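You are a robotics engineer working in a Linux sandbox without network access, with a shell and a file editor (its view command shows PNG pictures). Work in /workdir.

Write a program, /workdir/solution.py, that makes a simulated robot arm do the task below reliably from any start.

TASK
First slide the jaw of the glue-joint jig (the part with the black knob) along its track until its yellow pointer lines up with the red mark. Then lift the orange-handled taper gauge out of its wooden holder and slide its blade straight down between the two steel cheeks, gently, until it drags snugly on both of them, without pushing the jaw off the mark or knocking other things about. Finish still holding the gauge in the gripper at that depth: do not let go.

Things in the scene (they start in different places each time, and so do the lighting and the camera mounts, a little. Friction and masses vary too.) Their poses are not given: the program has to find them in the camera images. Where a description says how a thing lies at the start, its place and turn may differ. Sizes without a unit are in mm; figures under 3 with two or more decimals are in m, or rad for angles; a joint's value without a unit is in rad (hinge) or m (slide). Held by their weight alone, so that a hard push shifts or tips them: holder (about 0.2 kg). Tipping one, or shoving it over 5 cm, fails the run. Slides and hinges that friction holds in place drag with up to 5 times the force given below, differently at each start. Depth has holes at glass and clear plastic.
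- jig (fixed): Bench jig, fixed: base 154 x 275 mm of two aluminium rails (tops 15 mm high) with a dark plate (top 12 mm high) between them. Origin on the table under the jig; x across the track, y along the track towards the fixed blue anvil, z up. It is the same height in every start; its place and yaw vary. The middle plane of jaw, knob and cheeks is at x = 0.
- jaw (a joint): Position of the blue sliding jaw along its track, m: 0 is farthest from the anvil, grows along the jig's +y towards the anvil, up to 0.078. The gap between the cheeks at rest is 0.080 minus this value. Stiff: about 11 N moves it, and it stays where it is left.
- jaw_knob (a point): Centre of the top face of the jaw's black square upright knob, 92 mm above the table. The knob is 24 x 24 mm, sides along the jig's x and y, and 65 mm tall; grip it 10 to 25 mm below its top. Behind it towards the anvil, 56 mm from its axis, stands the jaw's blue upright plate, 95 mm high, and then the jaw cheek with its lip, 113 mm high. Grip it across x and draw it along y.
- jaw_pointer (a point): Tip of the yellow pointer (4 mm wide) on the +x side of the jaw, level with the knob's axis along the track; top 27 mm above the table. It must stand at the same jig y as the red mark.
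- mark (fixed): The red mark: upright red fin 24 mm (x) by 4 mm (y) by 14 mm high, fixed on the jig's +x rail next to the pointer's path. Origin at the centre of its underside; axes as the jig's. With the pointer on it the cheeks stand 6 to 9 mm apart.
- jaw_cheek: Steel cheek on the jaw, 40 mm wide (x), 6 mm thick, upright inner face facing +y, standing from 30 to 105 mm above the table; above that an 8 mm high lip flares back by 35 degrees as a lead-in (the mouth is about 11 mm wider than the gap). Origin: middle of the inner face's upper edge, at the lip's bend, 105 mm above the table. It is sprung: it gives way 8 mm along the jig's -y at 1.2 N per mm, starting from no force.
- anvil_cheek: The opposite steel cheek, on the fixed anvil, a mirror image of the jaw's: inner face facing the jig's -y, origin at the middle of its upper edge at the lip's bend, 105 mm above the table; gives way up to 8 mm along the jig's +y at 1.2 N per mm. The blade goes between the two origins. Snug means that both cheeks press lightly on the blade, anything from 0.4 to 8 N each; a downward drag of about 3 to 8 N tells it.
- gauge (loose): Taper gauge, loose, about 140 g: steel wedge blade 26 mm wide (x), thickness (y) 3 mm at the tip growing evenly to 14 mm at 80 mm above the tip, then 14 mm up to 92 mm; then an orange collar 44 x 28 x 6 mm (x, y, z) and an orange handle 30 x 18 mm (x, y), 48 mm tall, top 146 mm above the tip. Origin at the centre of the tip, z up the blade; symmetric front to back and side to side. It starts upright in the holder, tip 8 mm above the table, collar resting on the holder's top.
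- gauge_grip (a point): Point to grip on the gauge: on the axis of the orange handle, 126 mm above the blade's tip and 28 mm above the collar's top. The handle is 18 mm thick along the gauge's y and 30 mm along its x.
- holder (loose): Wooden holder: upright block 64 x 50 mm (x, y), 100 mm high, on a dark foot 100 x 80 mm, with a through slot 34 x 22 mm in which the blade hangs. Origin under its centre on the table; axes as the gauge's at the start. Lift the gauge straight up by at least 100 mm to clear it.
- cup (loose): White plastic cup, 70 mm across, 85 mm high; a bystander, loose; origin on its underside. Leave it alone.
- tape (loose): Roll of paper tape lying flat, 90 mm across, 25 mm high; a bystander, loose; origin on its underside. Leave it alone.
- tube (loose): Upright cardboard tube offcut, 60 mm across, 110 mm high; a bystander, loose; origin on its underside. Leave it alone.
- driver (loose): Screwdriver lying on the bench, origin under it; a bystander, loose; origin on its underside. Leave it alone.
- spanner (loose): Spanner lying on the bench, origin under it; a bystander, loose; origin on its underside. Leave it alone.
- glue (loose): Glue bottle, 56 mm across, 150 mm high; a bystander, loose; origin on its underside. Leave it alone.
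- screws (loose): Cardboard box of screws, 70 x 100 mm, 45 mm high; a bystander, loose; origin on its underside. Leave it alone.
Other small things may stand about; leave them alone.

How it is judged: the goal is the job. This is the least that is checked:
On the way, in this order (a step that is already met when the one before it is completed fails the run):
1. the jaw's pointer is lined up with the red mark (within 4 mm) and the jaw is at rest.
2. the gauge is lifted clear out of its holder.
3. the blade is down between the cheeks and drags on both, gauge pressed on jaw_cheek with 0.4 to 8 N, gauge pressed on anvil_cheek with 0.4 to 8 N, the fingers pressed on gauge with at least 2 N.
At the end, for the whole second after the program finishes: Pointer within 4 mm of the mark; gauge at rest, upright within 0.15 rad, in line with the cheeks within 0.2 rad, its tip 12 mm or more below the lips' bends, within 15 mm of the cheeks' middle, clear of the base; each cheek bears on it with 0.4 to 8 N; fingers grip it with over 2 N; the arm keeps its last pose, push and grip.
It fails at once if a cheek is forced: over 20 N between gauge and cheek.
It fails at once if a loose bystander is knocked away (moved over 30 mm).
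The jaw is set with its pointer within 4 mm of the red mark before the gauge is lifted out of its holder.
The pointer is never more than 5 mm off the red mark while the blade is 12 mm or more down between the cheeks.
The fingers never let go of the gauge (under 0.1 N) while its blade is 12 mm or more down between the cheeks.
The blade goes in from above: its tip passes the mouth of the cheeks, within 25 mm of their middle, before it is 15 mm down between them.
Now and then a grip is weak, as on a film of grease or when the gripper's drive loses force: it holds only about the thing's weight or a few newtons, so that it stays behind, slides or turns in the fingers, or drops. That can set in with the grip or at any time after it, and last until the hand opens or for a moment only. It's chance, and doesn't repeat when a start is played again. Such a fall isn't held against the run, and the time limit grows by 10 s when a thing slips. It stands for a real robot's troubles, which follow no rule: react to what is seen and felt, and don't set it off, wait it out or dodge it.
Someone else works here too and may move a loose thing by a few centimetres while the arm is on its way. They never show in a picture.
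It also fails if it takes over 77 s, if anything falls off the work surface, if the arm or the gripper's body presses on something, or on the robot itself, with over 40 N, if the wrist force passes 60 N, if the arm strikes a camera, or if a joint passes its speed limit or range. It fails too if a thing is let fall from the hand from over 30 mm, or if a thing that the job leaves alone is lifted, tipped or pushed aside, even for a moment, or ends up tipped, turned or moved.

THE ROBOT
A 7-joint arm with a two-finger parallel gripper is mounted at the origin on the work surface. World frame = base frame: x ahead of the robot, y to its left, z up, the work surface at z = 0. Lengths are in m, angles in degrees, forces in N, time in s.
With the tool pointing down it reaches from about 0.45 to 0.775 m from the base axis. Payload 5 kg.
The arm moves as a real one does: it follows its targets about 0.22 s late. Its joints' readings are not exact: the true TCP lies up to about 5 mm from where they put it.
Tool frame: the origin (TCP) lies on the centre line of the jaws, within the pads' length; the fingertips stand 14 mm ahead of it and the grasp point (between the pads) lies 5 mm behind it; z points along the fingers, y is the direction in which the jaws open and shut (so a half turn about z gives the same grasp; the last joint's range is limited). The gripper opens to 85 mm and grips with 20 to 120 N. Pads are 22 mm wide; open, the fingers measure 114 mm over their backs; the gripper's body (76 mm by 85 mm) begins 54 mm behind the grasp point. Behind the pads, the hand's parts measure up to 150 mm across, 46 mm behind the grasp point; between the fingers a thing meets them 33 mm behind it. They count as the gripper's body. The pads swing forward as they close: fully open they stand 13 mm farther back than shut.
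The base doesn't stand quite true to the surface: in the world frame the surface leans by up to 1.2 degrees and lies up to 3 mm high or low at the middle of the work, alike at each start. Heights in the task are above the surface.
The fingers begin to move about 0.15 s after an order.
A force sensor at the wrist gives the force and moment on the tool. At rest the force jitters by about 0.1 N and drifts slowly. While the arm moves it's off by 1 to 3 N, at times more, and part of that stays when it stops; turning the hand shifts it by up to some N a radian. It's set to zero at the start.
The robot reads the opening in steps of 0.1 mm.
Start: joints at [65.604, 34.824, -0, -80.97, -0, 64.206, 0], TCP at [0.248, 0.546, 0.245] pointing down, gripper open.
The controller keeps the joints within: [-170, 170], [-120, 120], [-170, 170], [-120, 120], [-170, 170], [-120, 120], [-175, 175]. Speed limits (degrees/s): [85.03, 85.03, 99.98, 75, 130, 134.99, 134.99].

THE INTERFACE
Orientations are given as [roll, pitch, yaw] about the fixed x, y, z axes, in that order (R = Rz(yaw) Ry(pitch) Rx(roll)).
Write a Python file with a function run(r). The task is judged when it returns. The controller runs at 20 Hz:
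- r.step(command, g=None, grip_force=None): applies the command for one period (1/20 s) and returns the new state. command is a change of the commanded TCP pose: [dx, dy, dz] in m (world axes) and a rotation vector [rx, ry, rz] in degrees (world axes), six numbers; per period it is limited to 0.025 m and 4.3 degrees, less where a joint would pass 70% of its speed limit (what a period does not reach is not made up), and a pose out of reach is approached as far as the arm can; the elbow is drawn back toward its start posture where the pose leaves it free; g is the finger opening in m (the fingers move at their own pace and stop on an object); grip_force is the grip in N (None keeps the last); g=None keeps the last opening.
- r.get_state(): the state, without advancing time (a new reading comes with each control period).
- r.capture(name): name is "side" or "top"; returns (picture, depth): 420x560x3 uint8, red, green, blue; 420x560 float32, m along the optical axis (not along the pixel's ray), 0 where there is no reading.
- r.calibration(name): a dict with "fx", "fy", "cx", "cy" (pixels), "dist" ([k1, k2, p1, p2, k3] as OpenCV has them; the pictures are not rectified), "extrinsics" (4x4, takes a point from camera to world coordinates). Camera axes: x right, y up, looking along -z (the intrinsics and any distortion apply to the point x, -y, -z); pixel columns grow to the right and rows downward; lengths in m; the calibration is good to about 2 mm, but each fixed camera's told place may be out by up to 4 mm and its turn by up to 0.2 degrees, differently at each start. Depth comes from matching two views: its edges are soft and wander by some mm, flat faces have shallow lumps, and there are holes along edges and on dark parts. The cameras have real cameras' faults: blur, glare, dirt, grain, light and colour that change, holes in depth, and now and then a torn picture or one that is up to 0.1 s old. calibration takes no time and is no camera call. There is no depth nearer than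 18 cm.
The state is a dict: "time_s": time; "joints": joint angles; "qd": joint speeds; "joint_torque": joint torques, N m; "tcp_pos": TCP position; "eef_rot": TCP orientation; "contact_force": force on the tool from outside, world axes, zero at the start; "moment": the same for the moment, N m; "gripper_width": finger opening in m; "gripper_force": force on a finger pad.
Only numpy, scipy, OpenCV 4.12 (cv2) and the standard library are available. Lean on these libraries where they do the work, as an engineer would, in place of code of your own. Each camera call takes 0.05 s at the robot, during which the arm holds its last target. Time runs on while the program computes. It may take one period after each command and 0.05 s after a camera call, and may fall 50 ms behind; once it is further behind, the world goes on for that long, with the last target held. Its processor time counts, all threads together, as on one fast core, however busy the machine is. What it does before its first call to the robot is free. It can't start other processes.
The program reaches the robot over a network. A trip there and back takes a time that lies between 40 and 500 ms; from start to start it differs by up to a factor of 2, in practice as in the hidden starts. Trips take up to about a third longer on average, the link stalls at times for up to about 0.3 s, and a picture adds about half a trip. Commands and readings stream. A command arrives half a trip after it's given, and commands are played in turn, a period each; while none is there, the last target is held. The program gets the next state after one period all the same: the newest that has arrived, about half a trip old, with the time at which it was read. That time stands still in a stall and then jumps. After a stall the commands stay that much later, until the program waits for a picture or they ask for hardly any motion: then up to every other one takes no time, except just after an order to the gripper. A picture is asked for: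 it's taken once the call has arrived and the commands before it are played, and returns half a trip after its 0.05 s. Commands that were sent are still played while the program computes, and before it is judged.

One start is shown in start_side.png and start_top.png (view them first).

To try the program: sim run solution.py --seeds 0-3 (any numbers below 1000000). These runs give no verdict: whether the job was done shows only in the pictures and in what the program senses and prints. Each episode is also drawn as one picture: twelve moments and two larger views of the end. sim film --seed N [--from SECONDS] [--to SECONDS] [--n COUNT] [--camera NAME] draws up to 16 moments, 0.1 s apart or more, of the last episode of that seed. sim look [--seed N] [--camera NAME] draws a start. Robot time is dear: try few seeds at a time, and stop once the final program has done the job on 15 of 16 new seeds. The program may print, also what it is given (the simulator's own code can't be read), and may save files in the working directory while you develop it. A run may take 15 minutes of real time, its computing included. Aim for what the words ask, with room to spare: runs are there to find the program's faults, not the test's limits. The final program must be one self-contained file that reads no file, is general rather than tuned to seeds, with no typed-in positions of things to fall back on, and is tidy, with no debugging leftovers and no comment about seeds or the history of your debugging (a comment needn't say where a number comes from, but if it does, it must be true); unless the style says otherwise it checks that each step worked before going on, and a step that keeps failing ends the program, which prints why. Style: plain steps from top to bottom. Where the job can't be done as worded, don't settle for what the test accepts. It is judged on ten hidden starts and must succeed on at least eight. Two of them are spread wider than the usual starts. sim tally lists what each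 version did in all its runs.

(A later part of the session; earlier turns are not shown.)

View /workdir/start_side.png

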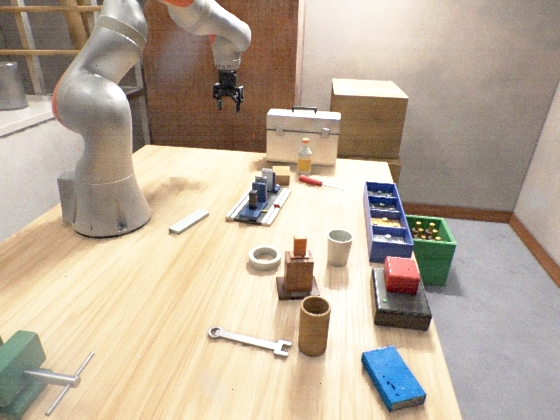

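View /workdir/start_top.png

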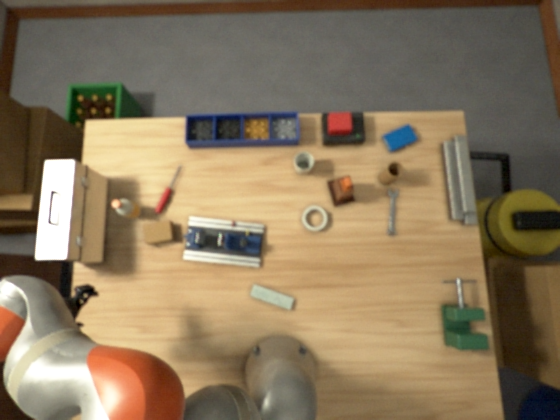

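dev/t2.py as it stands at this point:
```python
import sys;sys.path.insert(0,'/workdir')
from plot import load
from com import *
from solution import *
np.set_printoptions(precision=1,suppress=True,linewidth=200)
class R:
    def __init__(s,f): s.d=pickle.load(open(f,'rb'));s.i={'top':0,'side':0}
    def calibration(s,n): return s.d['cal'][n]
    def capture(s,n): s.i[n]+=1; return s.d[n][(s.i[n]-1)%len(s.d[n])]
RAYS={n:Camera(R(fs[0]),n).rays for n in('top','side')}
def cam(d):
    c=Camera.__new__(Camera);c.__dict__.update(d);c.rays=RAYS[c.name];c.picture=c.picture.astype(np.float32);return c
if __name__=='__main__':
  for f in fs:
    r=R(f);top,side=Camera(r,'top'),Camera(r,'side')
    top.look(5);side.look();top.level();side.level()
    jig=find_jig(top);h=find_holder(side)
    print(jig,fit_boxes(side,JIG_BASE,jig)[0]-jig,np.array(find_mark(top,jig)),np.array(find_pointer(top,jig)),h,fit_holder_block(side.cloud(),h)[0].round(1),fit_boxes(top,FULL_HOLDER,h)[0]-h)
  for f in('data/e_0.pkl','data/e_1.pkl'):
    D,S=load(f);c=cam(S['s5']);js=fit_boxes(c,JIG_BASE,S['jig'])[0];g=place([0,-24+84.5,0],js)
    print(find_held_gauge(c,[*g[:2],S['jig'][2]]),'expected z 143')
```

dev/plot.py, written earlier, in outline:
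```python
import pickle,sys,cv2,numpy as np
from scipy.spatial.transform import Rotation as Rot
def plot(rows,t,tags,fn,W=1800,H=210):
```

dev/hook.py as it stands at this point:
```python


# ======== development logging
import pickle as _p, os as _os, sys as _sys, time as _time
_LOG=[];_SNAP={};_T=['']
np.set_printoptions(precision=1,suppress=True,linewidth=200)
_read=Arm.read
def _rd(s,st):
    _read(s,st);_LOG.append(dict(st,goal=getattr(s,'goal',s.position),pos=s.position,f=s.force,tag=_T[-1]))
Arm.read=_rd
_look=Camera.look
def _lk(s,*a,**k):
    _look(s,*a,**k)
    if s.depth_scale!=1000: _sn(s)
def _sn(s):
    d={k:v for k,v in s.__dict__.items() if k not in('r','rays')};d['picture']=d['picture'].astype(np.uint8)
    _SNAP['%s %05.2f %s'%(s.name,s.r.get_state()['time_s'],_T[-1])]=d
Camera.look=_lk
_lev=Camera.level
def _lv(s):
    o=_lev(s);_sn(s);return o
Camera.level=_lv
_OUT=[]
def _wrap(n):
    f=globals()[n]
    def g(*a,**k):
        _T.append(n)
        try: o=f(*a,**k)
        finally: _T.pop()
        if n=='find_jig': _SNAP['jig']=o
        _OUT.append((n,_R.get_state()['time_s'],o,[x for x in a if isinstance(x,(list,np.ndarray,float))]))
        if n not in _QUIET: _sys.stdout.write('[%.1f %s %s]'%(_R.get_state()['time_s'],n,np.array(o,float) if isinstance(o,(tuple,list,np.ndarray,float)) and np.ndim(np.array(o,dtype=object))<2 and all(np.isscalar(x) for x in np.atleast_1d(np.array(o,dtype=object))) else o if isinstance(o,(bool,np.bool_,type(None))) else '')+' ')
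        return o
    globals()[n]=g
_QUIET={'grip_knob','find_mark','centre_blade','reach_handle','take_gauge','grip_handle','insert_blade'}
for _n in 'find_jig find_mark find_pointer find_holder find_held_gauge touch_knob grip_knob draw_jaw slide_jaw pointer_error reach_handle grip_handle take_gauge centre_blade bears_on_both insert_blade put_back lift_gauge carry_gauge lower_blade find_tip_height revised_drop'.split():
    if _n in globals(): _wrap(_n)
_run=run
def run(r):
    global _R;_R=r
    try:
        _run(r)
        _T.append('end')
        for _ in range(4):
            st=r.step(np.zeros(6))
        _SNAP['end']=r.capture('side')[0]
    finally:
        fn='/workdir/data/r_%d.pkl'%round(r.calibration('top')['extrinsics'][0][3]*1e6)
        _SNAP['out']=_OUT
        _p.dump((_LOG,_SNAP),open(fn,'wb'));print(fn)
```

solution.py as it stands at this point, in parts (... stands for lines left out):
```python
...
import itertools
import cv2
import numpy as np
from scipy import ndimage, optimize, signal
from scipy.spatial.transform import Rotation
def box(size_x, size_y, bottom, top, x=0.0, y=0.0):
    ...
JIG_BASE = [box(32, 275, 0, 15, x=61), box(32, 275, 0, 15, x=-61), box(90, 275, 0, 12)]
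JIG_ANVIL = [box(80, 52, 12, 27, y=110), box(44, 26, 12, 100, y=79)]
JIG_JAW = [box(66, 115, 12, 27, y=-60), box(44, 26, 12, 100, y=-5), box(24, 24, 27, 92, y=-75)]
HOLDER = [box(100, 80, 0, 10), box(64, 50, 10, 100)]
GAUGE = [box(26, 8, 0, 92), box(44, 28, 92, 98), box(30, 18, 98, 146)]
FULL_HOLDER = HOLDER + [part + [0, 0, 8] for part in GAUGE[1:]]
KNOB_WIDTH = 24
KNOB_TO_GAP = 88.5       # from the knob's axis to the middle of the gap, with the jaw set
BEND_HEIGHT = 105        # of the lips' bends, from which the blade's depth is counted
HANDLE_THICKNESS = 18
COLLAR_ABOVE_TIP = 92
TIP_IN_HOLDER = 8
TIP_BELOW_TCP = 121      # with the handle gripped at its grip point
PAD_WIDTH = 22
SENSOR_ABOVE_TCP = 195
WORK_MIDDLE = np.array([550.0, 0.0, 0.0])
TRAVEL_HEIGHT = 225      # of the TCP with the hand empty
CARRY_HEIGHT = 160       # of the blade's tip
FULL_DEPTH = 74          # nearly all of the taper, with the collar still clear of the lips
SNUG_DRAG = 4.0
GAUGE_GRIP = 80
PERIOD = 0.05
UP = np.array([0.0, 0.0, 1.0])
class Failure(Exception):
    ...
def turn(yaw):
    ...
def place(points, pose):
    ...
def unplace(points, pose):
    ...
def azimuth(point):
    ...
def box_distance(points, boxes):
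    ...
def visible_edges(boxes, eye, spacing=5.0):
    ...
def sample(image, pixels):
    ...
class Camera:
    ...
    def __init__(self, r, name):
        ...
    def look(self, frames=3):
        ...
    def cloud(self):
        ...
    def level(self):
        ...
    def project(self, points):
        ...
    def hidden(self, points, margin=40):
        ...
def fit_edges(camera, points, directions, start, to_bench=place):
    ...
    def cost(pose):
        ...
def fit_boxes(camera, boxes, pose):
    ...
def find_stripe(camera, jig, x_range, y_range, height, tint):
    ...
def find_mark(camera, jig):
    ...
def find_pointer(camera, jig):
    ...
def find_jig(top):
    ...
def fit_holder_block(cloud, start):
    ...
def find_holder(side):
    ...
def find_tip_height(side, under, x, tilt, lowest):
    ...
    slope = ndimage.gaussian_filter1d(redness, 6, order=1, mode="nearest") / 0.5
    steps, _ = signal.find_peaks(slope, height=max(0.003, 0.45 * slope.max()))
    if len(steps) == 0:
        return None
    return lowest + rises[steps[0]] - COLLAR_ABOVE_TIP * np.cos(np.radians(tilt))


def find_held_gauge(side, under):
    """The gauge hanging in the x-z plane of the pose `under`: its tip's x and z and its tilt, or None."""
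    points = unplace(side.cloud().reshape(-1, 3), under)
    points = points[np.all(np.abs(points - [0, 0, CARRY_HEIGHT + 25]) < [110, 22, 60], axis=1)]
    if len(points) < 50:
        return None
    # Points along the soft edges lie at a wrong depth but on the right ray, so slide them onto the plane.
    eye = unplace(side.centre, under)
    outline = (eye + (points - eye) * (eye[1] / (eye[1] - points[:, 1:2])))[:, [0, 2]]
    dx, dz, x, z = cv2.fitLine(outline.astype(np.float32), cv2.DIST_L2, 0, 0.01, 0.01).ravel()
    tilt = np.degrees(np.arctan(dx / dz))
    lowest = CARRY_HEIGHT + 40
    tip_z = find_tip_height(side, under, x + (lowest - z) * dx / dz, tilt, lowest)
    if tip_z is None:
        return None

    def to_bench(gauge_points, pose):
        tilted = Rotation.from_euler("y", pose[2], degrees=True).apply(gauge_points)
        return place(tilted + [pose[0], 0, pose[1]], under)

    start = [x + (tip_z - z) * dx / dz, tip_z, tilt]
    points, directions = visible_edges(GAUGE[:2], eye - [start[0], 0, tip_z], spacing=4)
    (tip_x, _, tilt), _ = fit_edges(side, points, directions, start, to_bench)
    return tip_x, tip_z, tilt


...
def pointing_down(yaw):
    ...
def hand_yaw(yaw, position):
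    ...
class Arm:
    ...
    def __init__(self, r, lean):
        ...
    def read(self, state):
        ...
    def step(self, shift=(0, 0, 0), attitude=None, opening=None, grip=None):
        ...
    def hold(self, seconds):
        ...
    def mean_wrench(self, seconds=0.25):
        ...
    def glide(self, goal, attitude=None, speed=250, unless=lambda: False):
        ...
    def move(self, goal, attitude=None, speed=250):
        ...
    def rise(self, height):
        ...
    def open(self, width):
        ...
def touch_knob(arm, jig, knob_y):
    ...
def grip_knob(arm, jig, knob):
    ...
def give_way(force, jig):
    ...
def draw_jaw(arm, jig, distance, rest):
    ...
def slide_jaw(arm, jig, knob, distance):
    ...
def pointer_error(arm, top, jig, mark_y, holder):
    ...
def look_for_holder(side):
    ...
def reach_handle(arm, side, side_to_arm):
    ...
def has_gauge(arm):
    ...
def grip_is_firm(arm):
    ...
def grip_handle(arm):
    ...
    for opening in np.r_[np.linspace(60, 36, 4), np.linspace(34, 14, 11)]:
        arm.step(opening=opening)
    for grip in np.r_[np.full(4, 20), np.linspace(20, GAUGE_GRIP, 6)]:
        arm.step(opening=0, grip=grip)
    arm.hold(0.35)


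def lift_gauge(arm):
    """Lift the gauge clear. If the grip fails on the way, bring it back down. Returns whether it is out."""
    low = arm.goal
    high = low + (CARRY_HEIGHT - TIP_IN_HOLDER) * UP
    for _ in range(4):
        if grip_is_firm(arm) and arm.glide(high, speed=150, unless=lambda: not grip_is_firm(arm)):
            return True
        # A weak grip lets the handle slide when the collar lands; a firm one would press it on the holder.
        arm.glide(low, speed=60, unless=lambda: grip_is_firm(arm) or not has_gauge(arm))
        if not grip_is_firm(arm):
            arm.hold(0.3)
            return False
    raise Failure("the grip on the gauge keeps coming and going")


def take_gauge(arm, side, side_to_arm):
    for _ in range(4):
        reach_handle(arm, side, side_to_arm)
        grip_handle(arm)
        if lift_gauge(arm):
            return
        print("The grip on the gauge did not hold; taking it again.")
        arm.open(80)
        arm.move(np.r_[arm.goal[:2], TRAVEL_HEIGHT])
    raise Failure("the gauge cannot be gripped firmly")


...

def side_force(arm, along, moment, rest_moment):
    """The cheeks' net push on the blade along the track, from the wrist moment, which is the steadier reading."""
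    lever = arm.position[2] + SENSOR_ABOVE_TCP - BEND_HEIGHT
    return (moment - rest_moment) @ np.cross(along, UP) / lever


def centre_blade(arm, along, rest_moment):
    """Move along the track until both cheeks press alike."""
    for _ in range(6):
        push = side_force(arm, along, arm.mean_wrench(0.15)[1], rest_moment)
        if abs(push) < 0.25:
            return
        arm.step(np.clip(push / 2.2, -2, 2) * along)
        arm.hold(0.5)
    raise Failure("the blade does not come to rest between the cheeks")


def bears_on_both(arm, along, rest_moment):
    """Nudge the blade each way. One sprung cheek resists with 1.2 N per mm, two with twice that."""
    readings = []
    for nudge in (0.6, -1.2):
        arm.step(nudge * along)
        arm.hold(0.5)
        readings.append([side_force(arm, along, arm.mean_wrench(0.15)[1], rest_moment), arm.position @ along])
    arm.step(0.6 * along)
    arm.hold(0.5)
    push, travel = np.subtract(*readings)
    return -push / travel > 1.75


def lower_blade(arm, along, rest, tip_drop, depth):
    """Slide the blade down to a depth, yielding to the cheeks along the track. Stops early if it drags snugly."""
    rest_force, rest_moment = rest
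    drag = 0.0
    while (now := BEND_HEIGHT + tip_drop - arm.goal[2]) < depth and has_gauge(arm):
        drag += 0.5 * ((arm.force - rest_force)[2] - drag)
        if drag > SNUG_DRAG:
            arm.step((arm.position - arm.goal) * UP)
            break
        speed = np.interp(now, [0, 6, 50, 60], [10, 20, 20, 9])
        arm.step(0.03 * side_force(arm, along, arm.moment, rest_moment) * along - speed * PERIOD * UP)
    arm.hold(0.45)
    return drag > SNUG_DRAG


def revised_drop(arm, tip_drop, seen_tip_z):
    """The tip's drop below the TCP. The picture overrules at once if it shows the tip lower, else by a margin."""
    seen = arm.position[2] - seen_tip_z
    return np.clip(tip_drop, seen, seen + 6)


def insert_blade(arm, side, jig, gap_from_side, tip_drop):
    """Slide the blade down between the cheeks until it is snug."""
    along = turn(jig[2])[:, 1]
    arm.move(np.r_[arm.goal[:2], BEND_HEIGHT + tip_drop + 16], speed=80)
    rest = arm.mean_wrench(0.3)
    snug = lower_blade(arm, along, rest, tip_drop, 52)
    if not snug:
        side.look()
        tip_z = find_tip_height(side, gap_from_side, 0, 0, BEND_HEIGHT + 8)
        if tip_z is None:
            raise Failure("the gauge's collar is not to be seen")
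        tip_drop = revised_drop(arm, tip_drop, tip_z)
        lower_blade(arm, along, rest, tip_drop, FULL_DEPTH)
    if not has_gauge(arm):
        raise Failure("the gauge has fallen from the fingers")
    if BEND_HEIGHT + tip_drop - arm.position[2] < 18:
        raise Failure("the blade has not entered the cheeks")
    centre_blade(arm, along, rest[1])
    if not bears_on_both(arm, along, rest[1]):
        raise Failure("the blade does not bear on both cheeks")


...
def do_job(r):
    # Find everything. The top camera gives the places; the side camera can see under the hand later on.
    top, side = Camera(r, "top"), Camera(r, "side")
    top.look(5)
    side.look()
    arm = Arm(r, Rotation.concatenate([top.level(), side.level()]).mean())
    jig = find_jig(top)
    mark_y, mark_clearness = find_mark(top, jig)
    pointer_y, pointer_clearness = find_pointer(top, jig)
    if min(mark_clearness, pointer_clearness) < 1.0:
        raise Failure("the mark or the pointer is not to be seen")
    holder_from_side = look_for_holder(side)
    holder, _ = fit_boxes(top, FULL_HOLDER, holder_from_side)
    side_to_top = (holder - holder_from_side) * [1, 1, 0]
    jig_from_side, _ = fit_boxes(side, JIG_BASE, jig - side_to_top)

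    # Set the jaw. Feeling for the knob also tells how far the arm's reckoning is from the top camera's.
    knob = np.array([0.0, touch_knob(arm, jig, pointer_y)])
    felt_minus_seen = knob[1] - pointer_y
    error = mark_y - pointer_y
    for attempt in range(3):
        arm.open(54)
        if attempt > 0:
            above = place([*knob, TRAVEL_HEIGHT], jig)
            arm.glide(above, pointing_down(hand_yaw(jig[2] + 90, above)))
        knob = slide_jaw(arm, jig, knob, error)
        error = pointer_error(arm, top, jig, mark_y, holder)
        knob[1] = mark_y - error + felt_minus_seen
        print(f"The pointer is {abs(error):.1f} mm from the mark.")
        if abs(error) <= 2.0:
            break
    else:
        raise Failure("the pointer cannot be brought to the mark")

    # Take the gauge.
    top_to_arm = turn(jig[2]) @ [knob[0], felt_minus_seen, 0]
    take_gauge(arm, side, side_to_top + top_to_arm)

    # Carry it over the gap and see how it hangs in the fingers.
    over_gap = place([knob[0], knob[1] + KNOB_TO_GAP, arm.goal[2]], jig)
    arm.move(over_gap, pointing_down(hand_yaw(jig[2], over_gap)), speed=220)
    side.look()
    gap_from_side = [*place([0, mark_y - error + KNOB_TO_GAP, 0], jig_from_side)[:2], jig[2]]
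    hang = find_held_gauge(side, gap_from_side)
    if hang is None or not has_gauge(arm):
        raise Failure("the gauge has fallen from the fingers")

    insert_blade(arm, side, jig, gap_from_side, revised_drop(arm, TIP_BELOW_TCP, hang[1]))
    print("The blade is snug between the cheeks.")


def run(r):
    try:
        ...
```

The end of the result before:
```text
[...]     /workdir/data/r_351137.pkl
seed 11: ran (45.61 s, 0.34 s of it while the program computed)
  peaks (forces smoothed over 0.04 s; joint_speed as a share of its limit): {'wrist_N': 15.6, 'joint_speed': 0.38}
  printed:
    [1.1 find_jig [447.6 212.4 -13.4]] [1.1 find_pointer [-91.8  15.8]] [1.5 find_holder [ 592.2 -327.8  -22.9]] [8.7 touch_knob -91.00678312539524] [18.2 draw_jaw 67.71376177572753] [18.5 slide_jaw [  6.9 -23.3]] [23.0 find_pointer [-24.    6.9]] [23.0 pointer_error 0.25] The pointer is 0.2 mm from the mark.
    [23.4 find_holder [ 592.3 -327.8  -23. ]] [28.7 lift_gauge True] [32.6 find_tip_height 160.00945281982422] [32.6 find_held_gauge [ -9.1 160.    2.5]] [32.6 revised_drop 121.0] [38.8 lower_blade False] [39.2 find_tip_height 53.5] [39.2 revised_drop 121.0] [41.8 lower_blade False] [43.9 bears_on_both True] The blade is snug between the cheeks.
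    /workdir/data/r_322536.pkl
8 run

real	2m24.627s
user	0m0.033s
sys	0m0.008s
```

```bash
cd /workdir; cat > dev/summ.py <<'E'
from t2 import *
import re,itertools
txt=open('data/runs.txt').read()
runs=re.findall(r'seed (\d+): (.*?)\n.*?(/workdir/data/r_\d+.pkl)',txt,re.S)[-int(sys.argv[1]):]
for seed,res,f in runs:
    D,S=load(f);jig=S['jig'];J=turn(jig[2]);F=D['f']@J;n=np.linalg.norm(F,axis=1);T=D['tag']
    O={o[0]:o for o in S['out']}
    pk={t:n[T==t].max() for t in dict.fromkeys(T) if n[T==t].max()>13}
    s=f"{seed} {f[-12:]} t={D['time_s'][-1]:.0f} drag {np.median(-F[T=='draw_jaw',1]):.0f} peaks "+' '.join(f'{k}:{v:.0f}' for k,v in pk.items())
    k=np.where(T=='lower_blade')[0]
    if len(k) and 'bears_on_both' in O:
        M0=(D['moment'][k[0]-6:k[0]]@J).mean(0);F0=F[k[0]-6:k[0]].mean(0)
        fy=((D['moment']@J)[:,0]-M0[0])*1000/(D['pos'][:,2]+90);b=T=='bears_on_both';y=(D['pos']@J)[:,1]
        s+=f" | gap-knob {unplace(D['pos'][-1],jig)[1]-O['slide_jaw'][2][1]:.1f} maxFy {abs(fy[k[0]:]).max():.1f} endFy {fy[-1]:.2f} k {-np.polyfit(y[b],fy[b],1)[0]:.2f} dragz {F[k[-15:],2].mean()-F0[2]:.1f} kindepth {226-D['pos'][-1,2]:.0f} grip {D['gripper_force'][-1]:.0f}"
    w=(D['gripper_force']<15)&(D['gripper_force']>0)&np.isin(T,['draw_jaw','lift_gauge','lower_blade','','insert_blade','centre_blade','bears_on_both','carry_gauge'])&(D['time_s']>12)
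    if w.any(): s+=f" WEAK {D['time_s'][w][0]:.1f}-{D['time_s'][w][-1]:.1f} {T[w][0]}"
    print(s)
open('data/last.txt','w').write(' '.join(r[2] for r in runs))
E
python3 dev/summ.py 8; python3 dev/plot.py data/r_323625.pkl pics/p0.png 8 30;python3 dev/plot.py data/r_352606.pkl pics/p1.png 25 38
```

View /workdir/pics/p0.png

View /workdir/pics/p1.png

```text
4 r_316205.pkl t=44 drag 12 peaks :13 grip_knob:20 draw_jaw:13 | gap-knob 89.8 maxFy 1.5 endFy 0.16 k 2.17 dragz 1.7 kindepth 73 grip 78
5 r_324564.pkl t=44 drag 12 peaks grip_knob:19 draw_jaw:13 | gap-knob 90.2 maxFy 1.8 endFy -0.05 k 2.18 dragz 1.4 kindepth 72 grip 78
6 r_352606.pkl t=51 drag 12 peaks grip_knob:27 draw_jaw:14 | gap-knob 88.0 maxFy 1.2 endFy 0.04 k 2.19 dragz 1.8 kindepth 73 grip 78 WEAK 28.1-28.7 lift_gauge
7 r_313001.pkl t=42 drag 12 peaks :13 grip_knob:32 draw_jaw:14 | gap-knob 88.5 maxFy 1.3 endFy -0.09 k 2.22 dragz 1.8 kindepth 71 grip 78
8 r_346587.pkl t=46 drag 10 peaks grip_knob:15 | gap-knob 89.5 maxFy 1.3 endFy -0.02 k 2.14 dragz 1.7 kindepth 65 grip 82 WEAK 33.3-33.3 
9 r_323625.pkl t=43 drag 12 peaks grip_knob:43 draw_jaw:13 slide_jaw:18 | gap-knob 88.0 maxFy 1.2 endFy -0.02 k 2.13 dragz 1.6 kindepth 72 grip 78
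10 r_351137.pkl t=45 drag 12 peaks grip_knob:25 | gap-knob 89.5 maxFy 1.3 endFy 0.05 k 2.10 dragz 1.5 kindepth 74 grip 78
11 r_322536.pkl t=44 drag 12 peaks :14 grip_knob:15 draw_jaw:13 | gap-knob 88.5 maxFy 1.2 endFy -0.01 k 2.22 dragz 1.6 kindepth 74 grip 78
```

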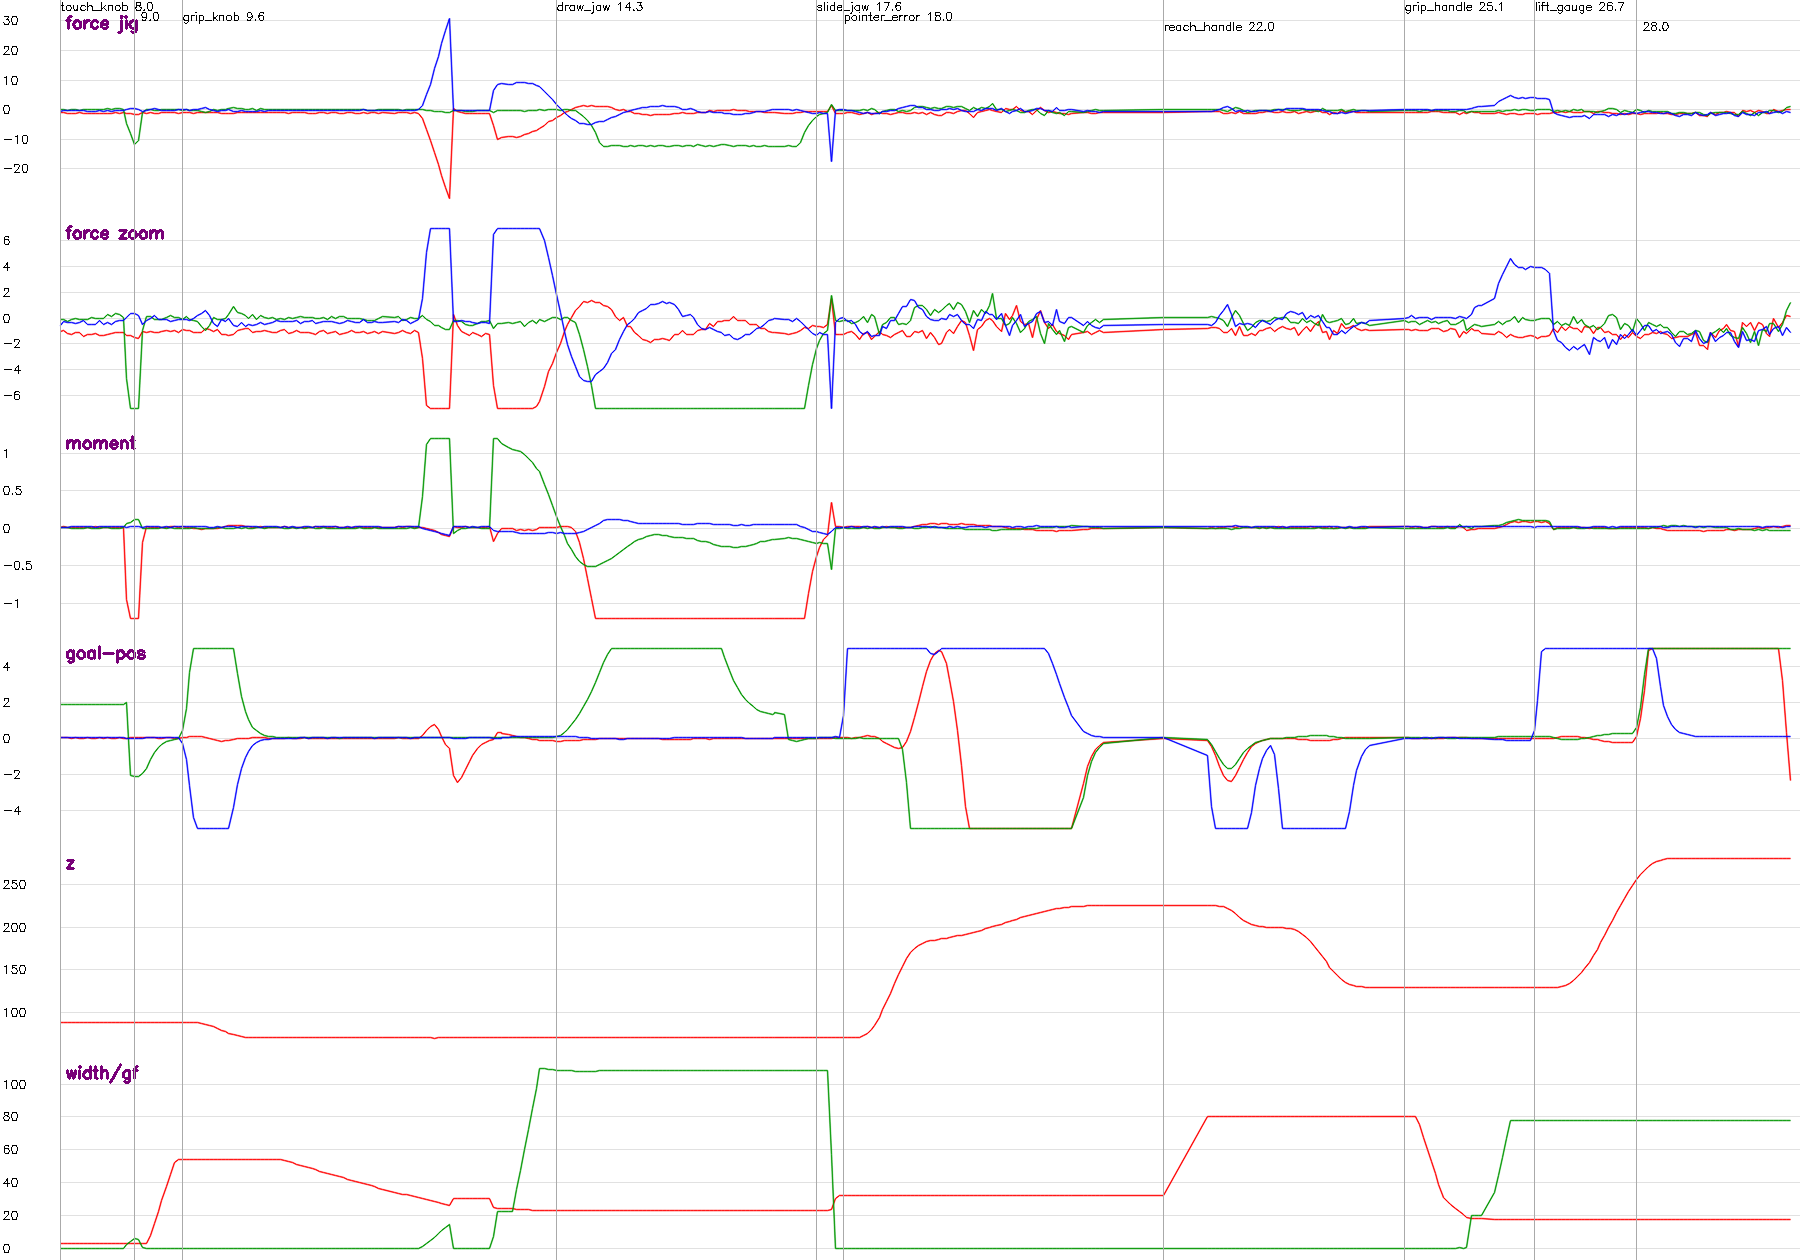

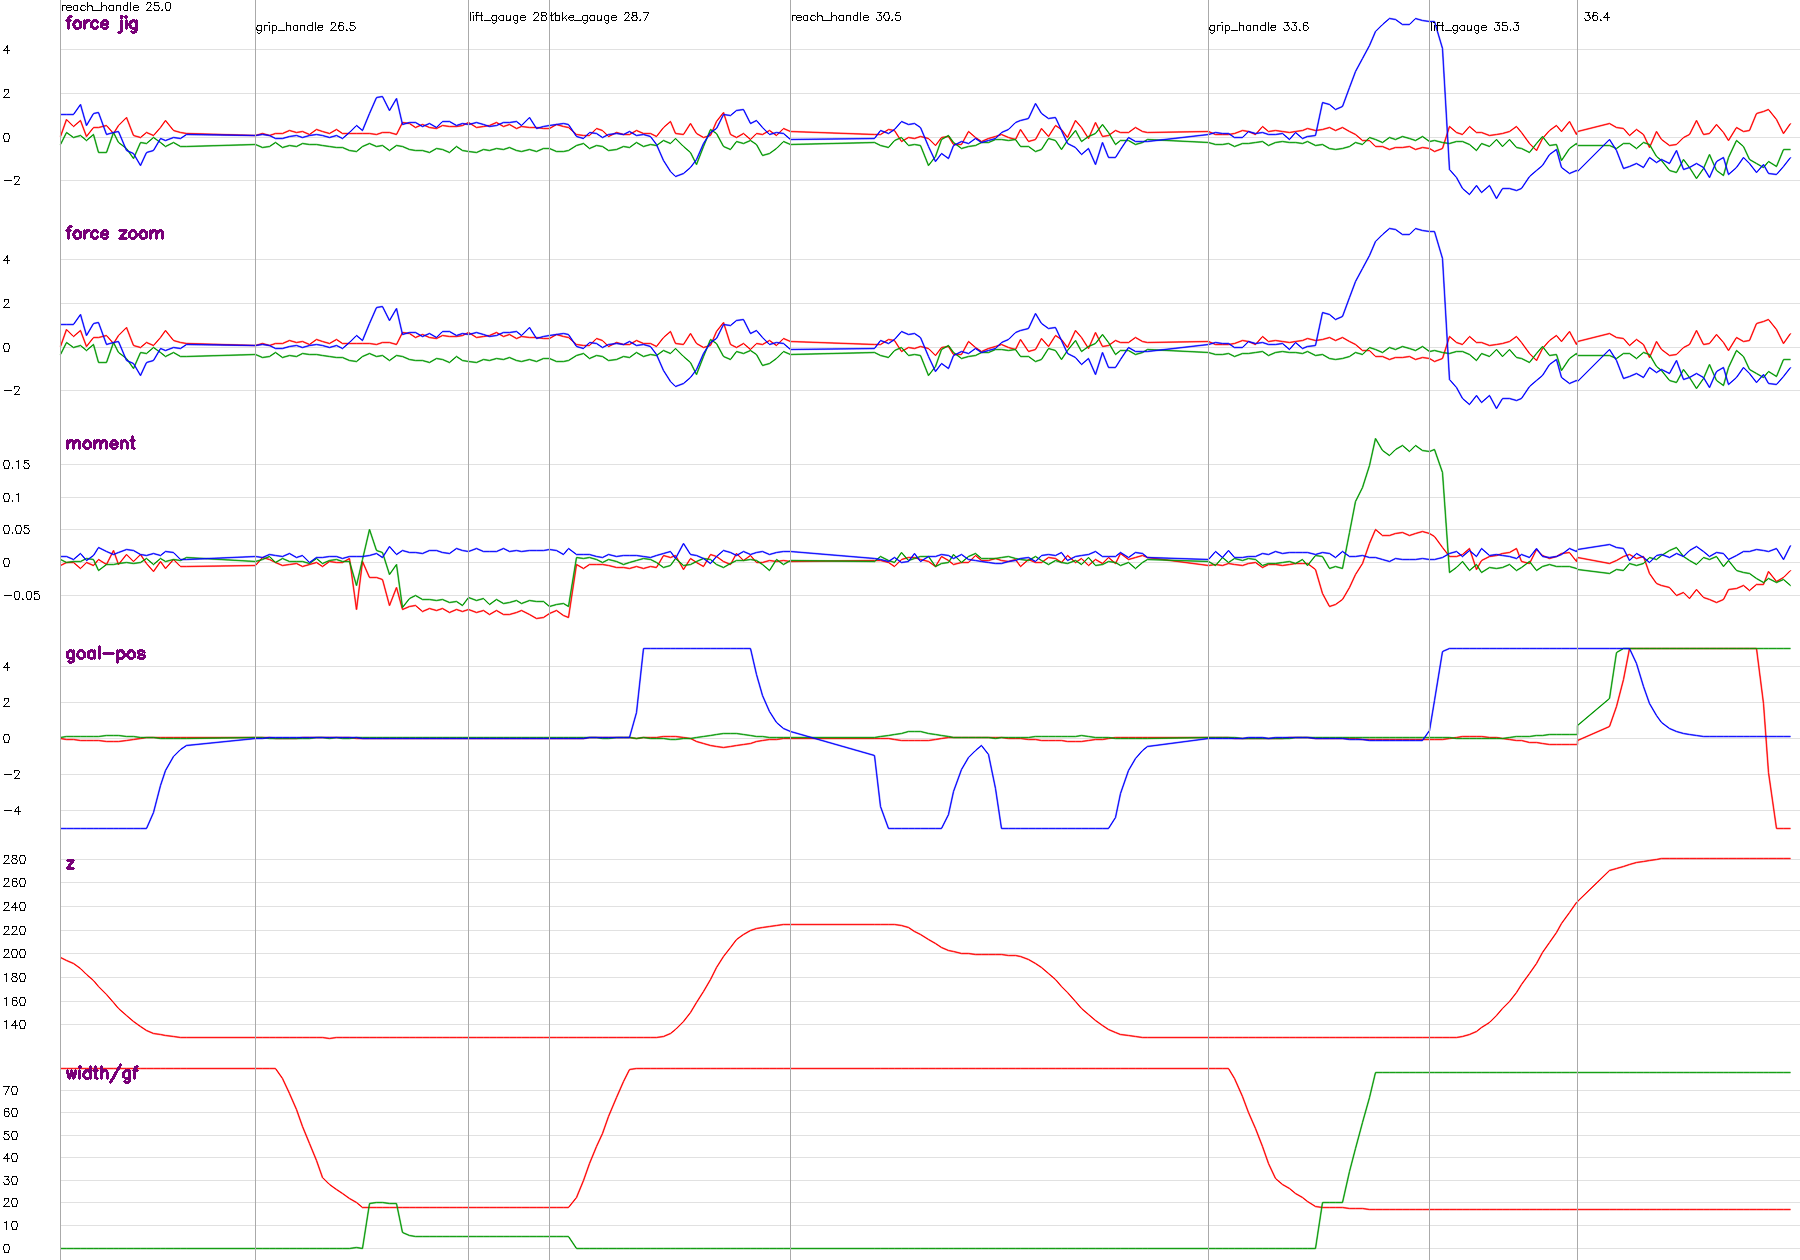

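```bash
cd /workdir; cat > dev/v9.py <<'E'
from t2 import *
ims=[]
for f in open('data/last.txt').read().split():
    D,S=load(f);O={o[0]:o for o in S['out']}
    if 'find_held_gauge' not in O: continue
    under=O['find_held_gauge'][3][0];t=O['find_held_gauge'][1]
    c=cam(S[min([k for k in S if k.startswith('side')],key=lambda k:abs(float(k.split()[1])-t))]);h=find_held_gauge(c,under)
    p,_=visible_edges(GAUGE[:2],unplace(c.centre,under)-[h[0],0,h[1]],4)
    uv=c.project(place(Rotation.from_euler('y',h[2],degrees=True).apply(p)+[h[0],0,h[1]],under));u,v=uv.mean(0).astype(int);w=28
    im=cv2.resize(c.picture[v-w:v+w,u-w//2:u+w//2,::-1].astype(np.uint8),(224,448),interpolation=cv2.INTER_CUBIC)
    for q in (uv-[u-w//2,v-w]+.5)*8-.5: cv2.circle(im,tuple(np.round(q).astype(int)),1,(0,255,0),-1)
    cv2.putText(im,str(np.array(h)),(2,15),0,.5,(0,0,255),2)
    u,v=c.project(place([0,0,130],under)).astype(int)
    ims.append(np.vstack([im,cv2.resize(S['end'][v-w:v+w,u-w//2:u+w//2,::-1],(224,448),interpolation=cv2.INTER_CUBIC)]))
ims+=[ims[0]*0]*(-len(ims)%8)
cv2.imwrite('pics/p0.png',np.vstack([np.hstack(ims[i:i+8]) for i in range(0,len(ims),8)]))
E
python3 dev/v9.py; cd dev; python3 -c "
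from plot import *
np.set_printoptions(precision=2,suppress=True)
D,S=load('../data/r_346587.pkl',33.1,33.7);print(np.c_[D['time_s'],D['gripper_force'],D['gripper_width']*1e3,D['f']])"
```

View /workdir/pics/p0.png

```text
[[33.11 77.89 17.18  0.19  1.15 -0.97]
 [33.17 77.88 17.18  0.08  1.74 -1.46]
 [33.21 18.51 17.79  0.15  1.48 -1.  ]
 [33.26  9.08 17.91 -0.02  1.49 -1.68]
 [33.32 81.36 17.06 -0.86  2.2  -1.71]
 [33.37 81.32 17.06 -0.01  1.94 -1.05]
 [33.42 81.32 17.06 -0.28  1.51 -1.34]
 [33.46 81.33 17.06  0.01  1.55 -1.17]
 [33.52 81.34 17.06 -0.01  1.5  -0.85]
 [33.57 81.35 17.06  0.09  1.93 -0.46]
 [33.62 81.36 17.06 -0.25  1.31 -1.02]
 [33.66 81.37 17.06  0.07  2.18 -1.19]]
```

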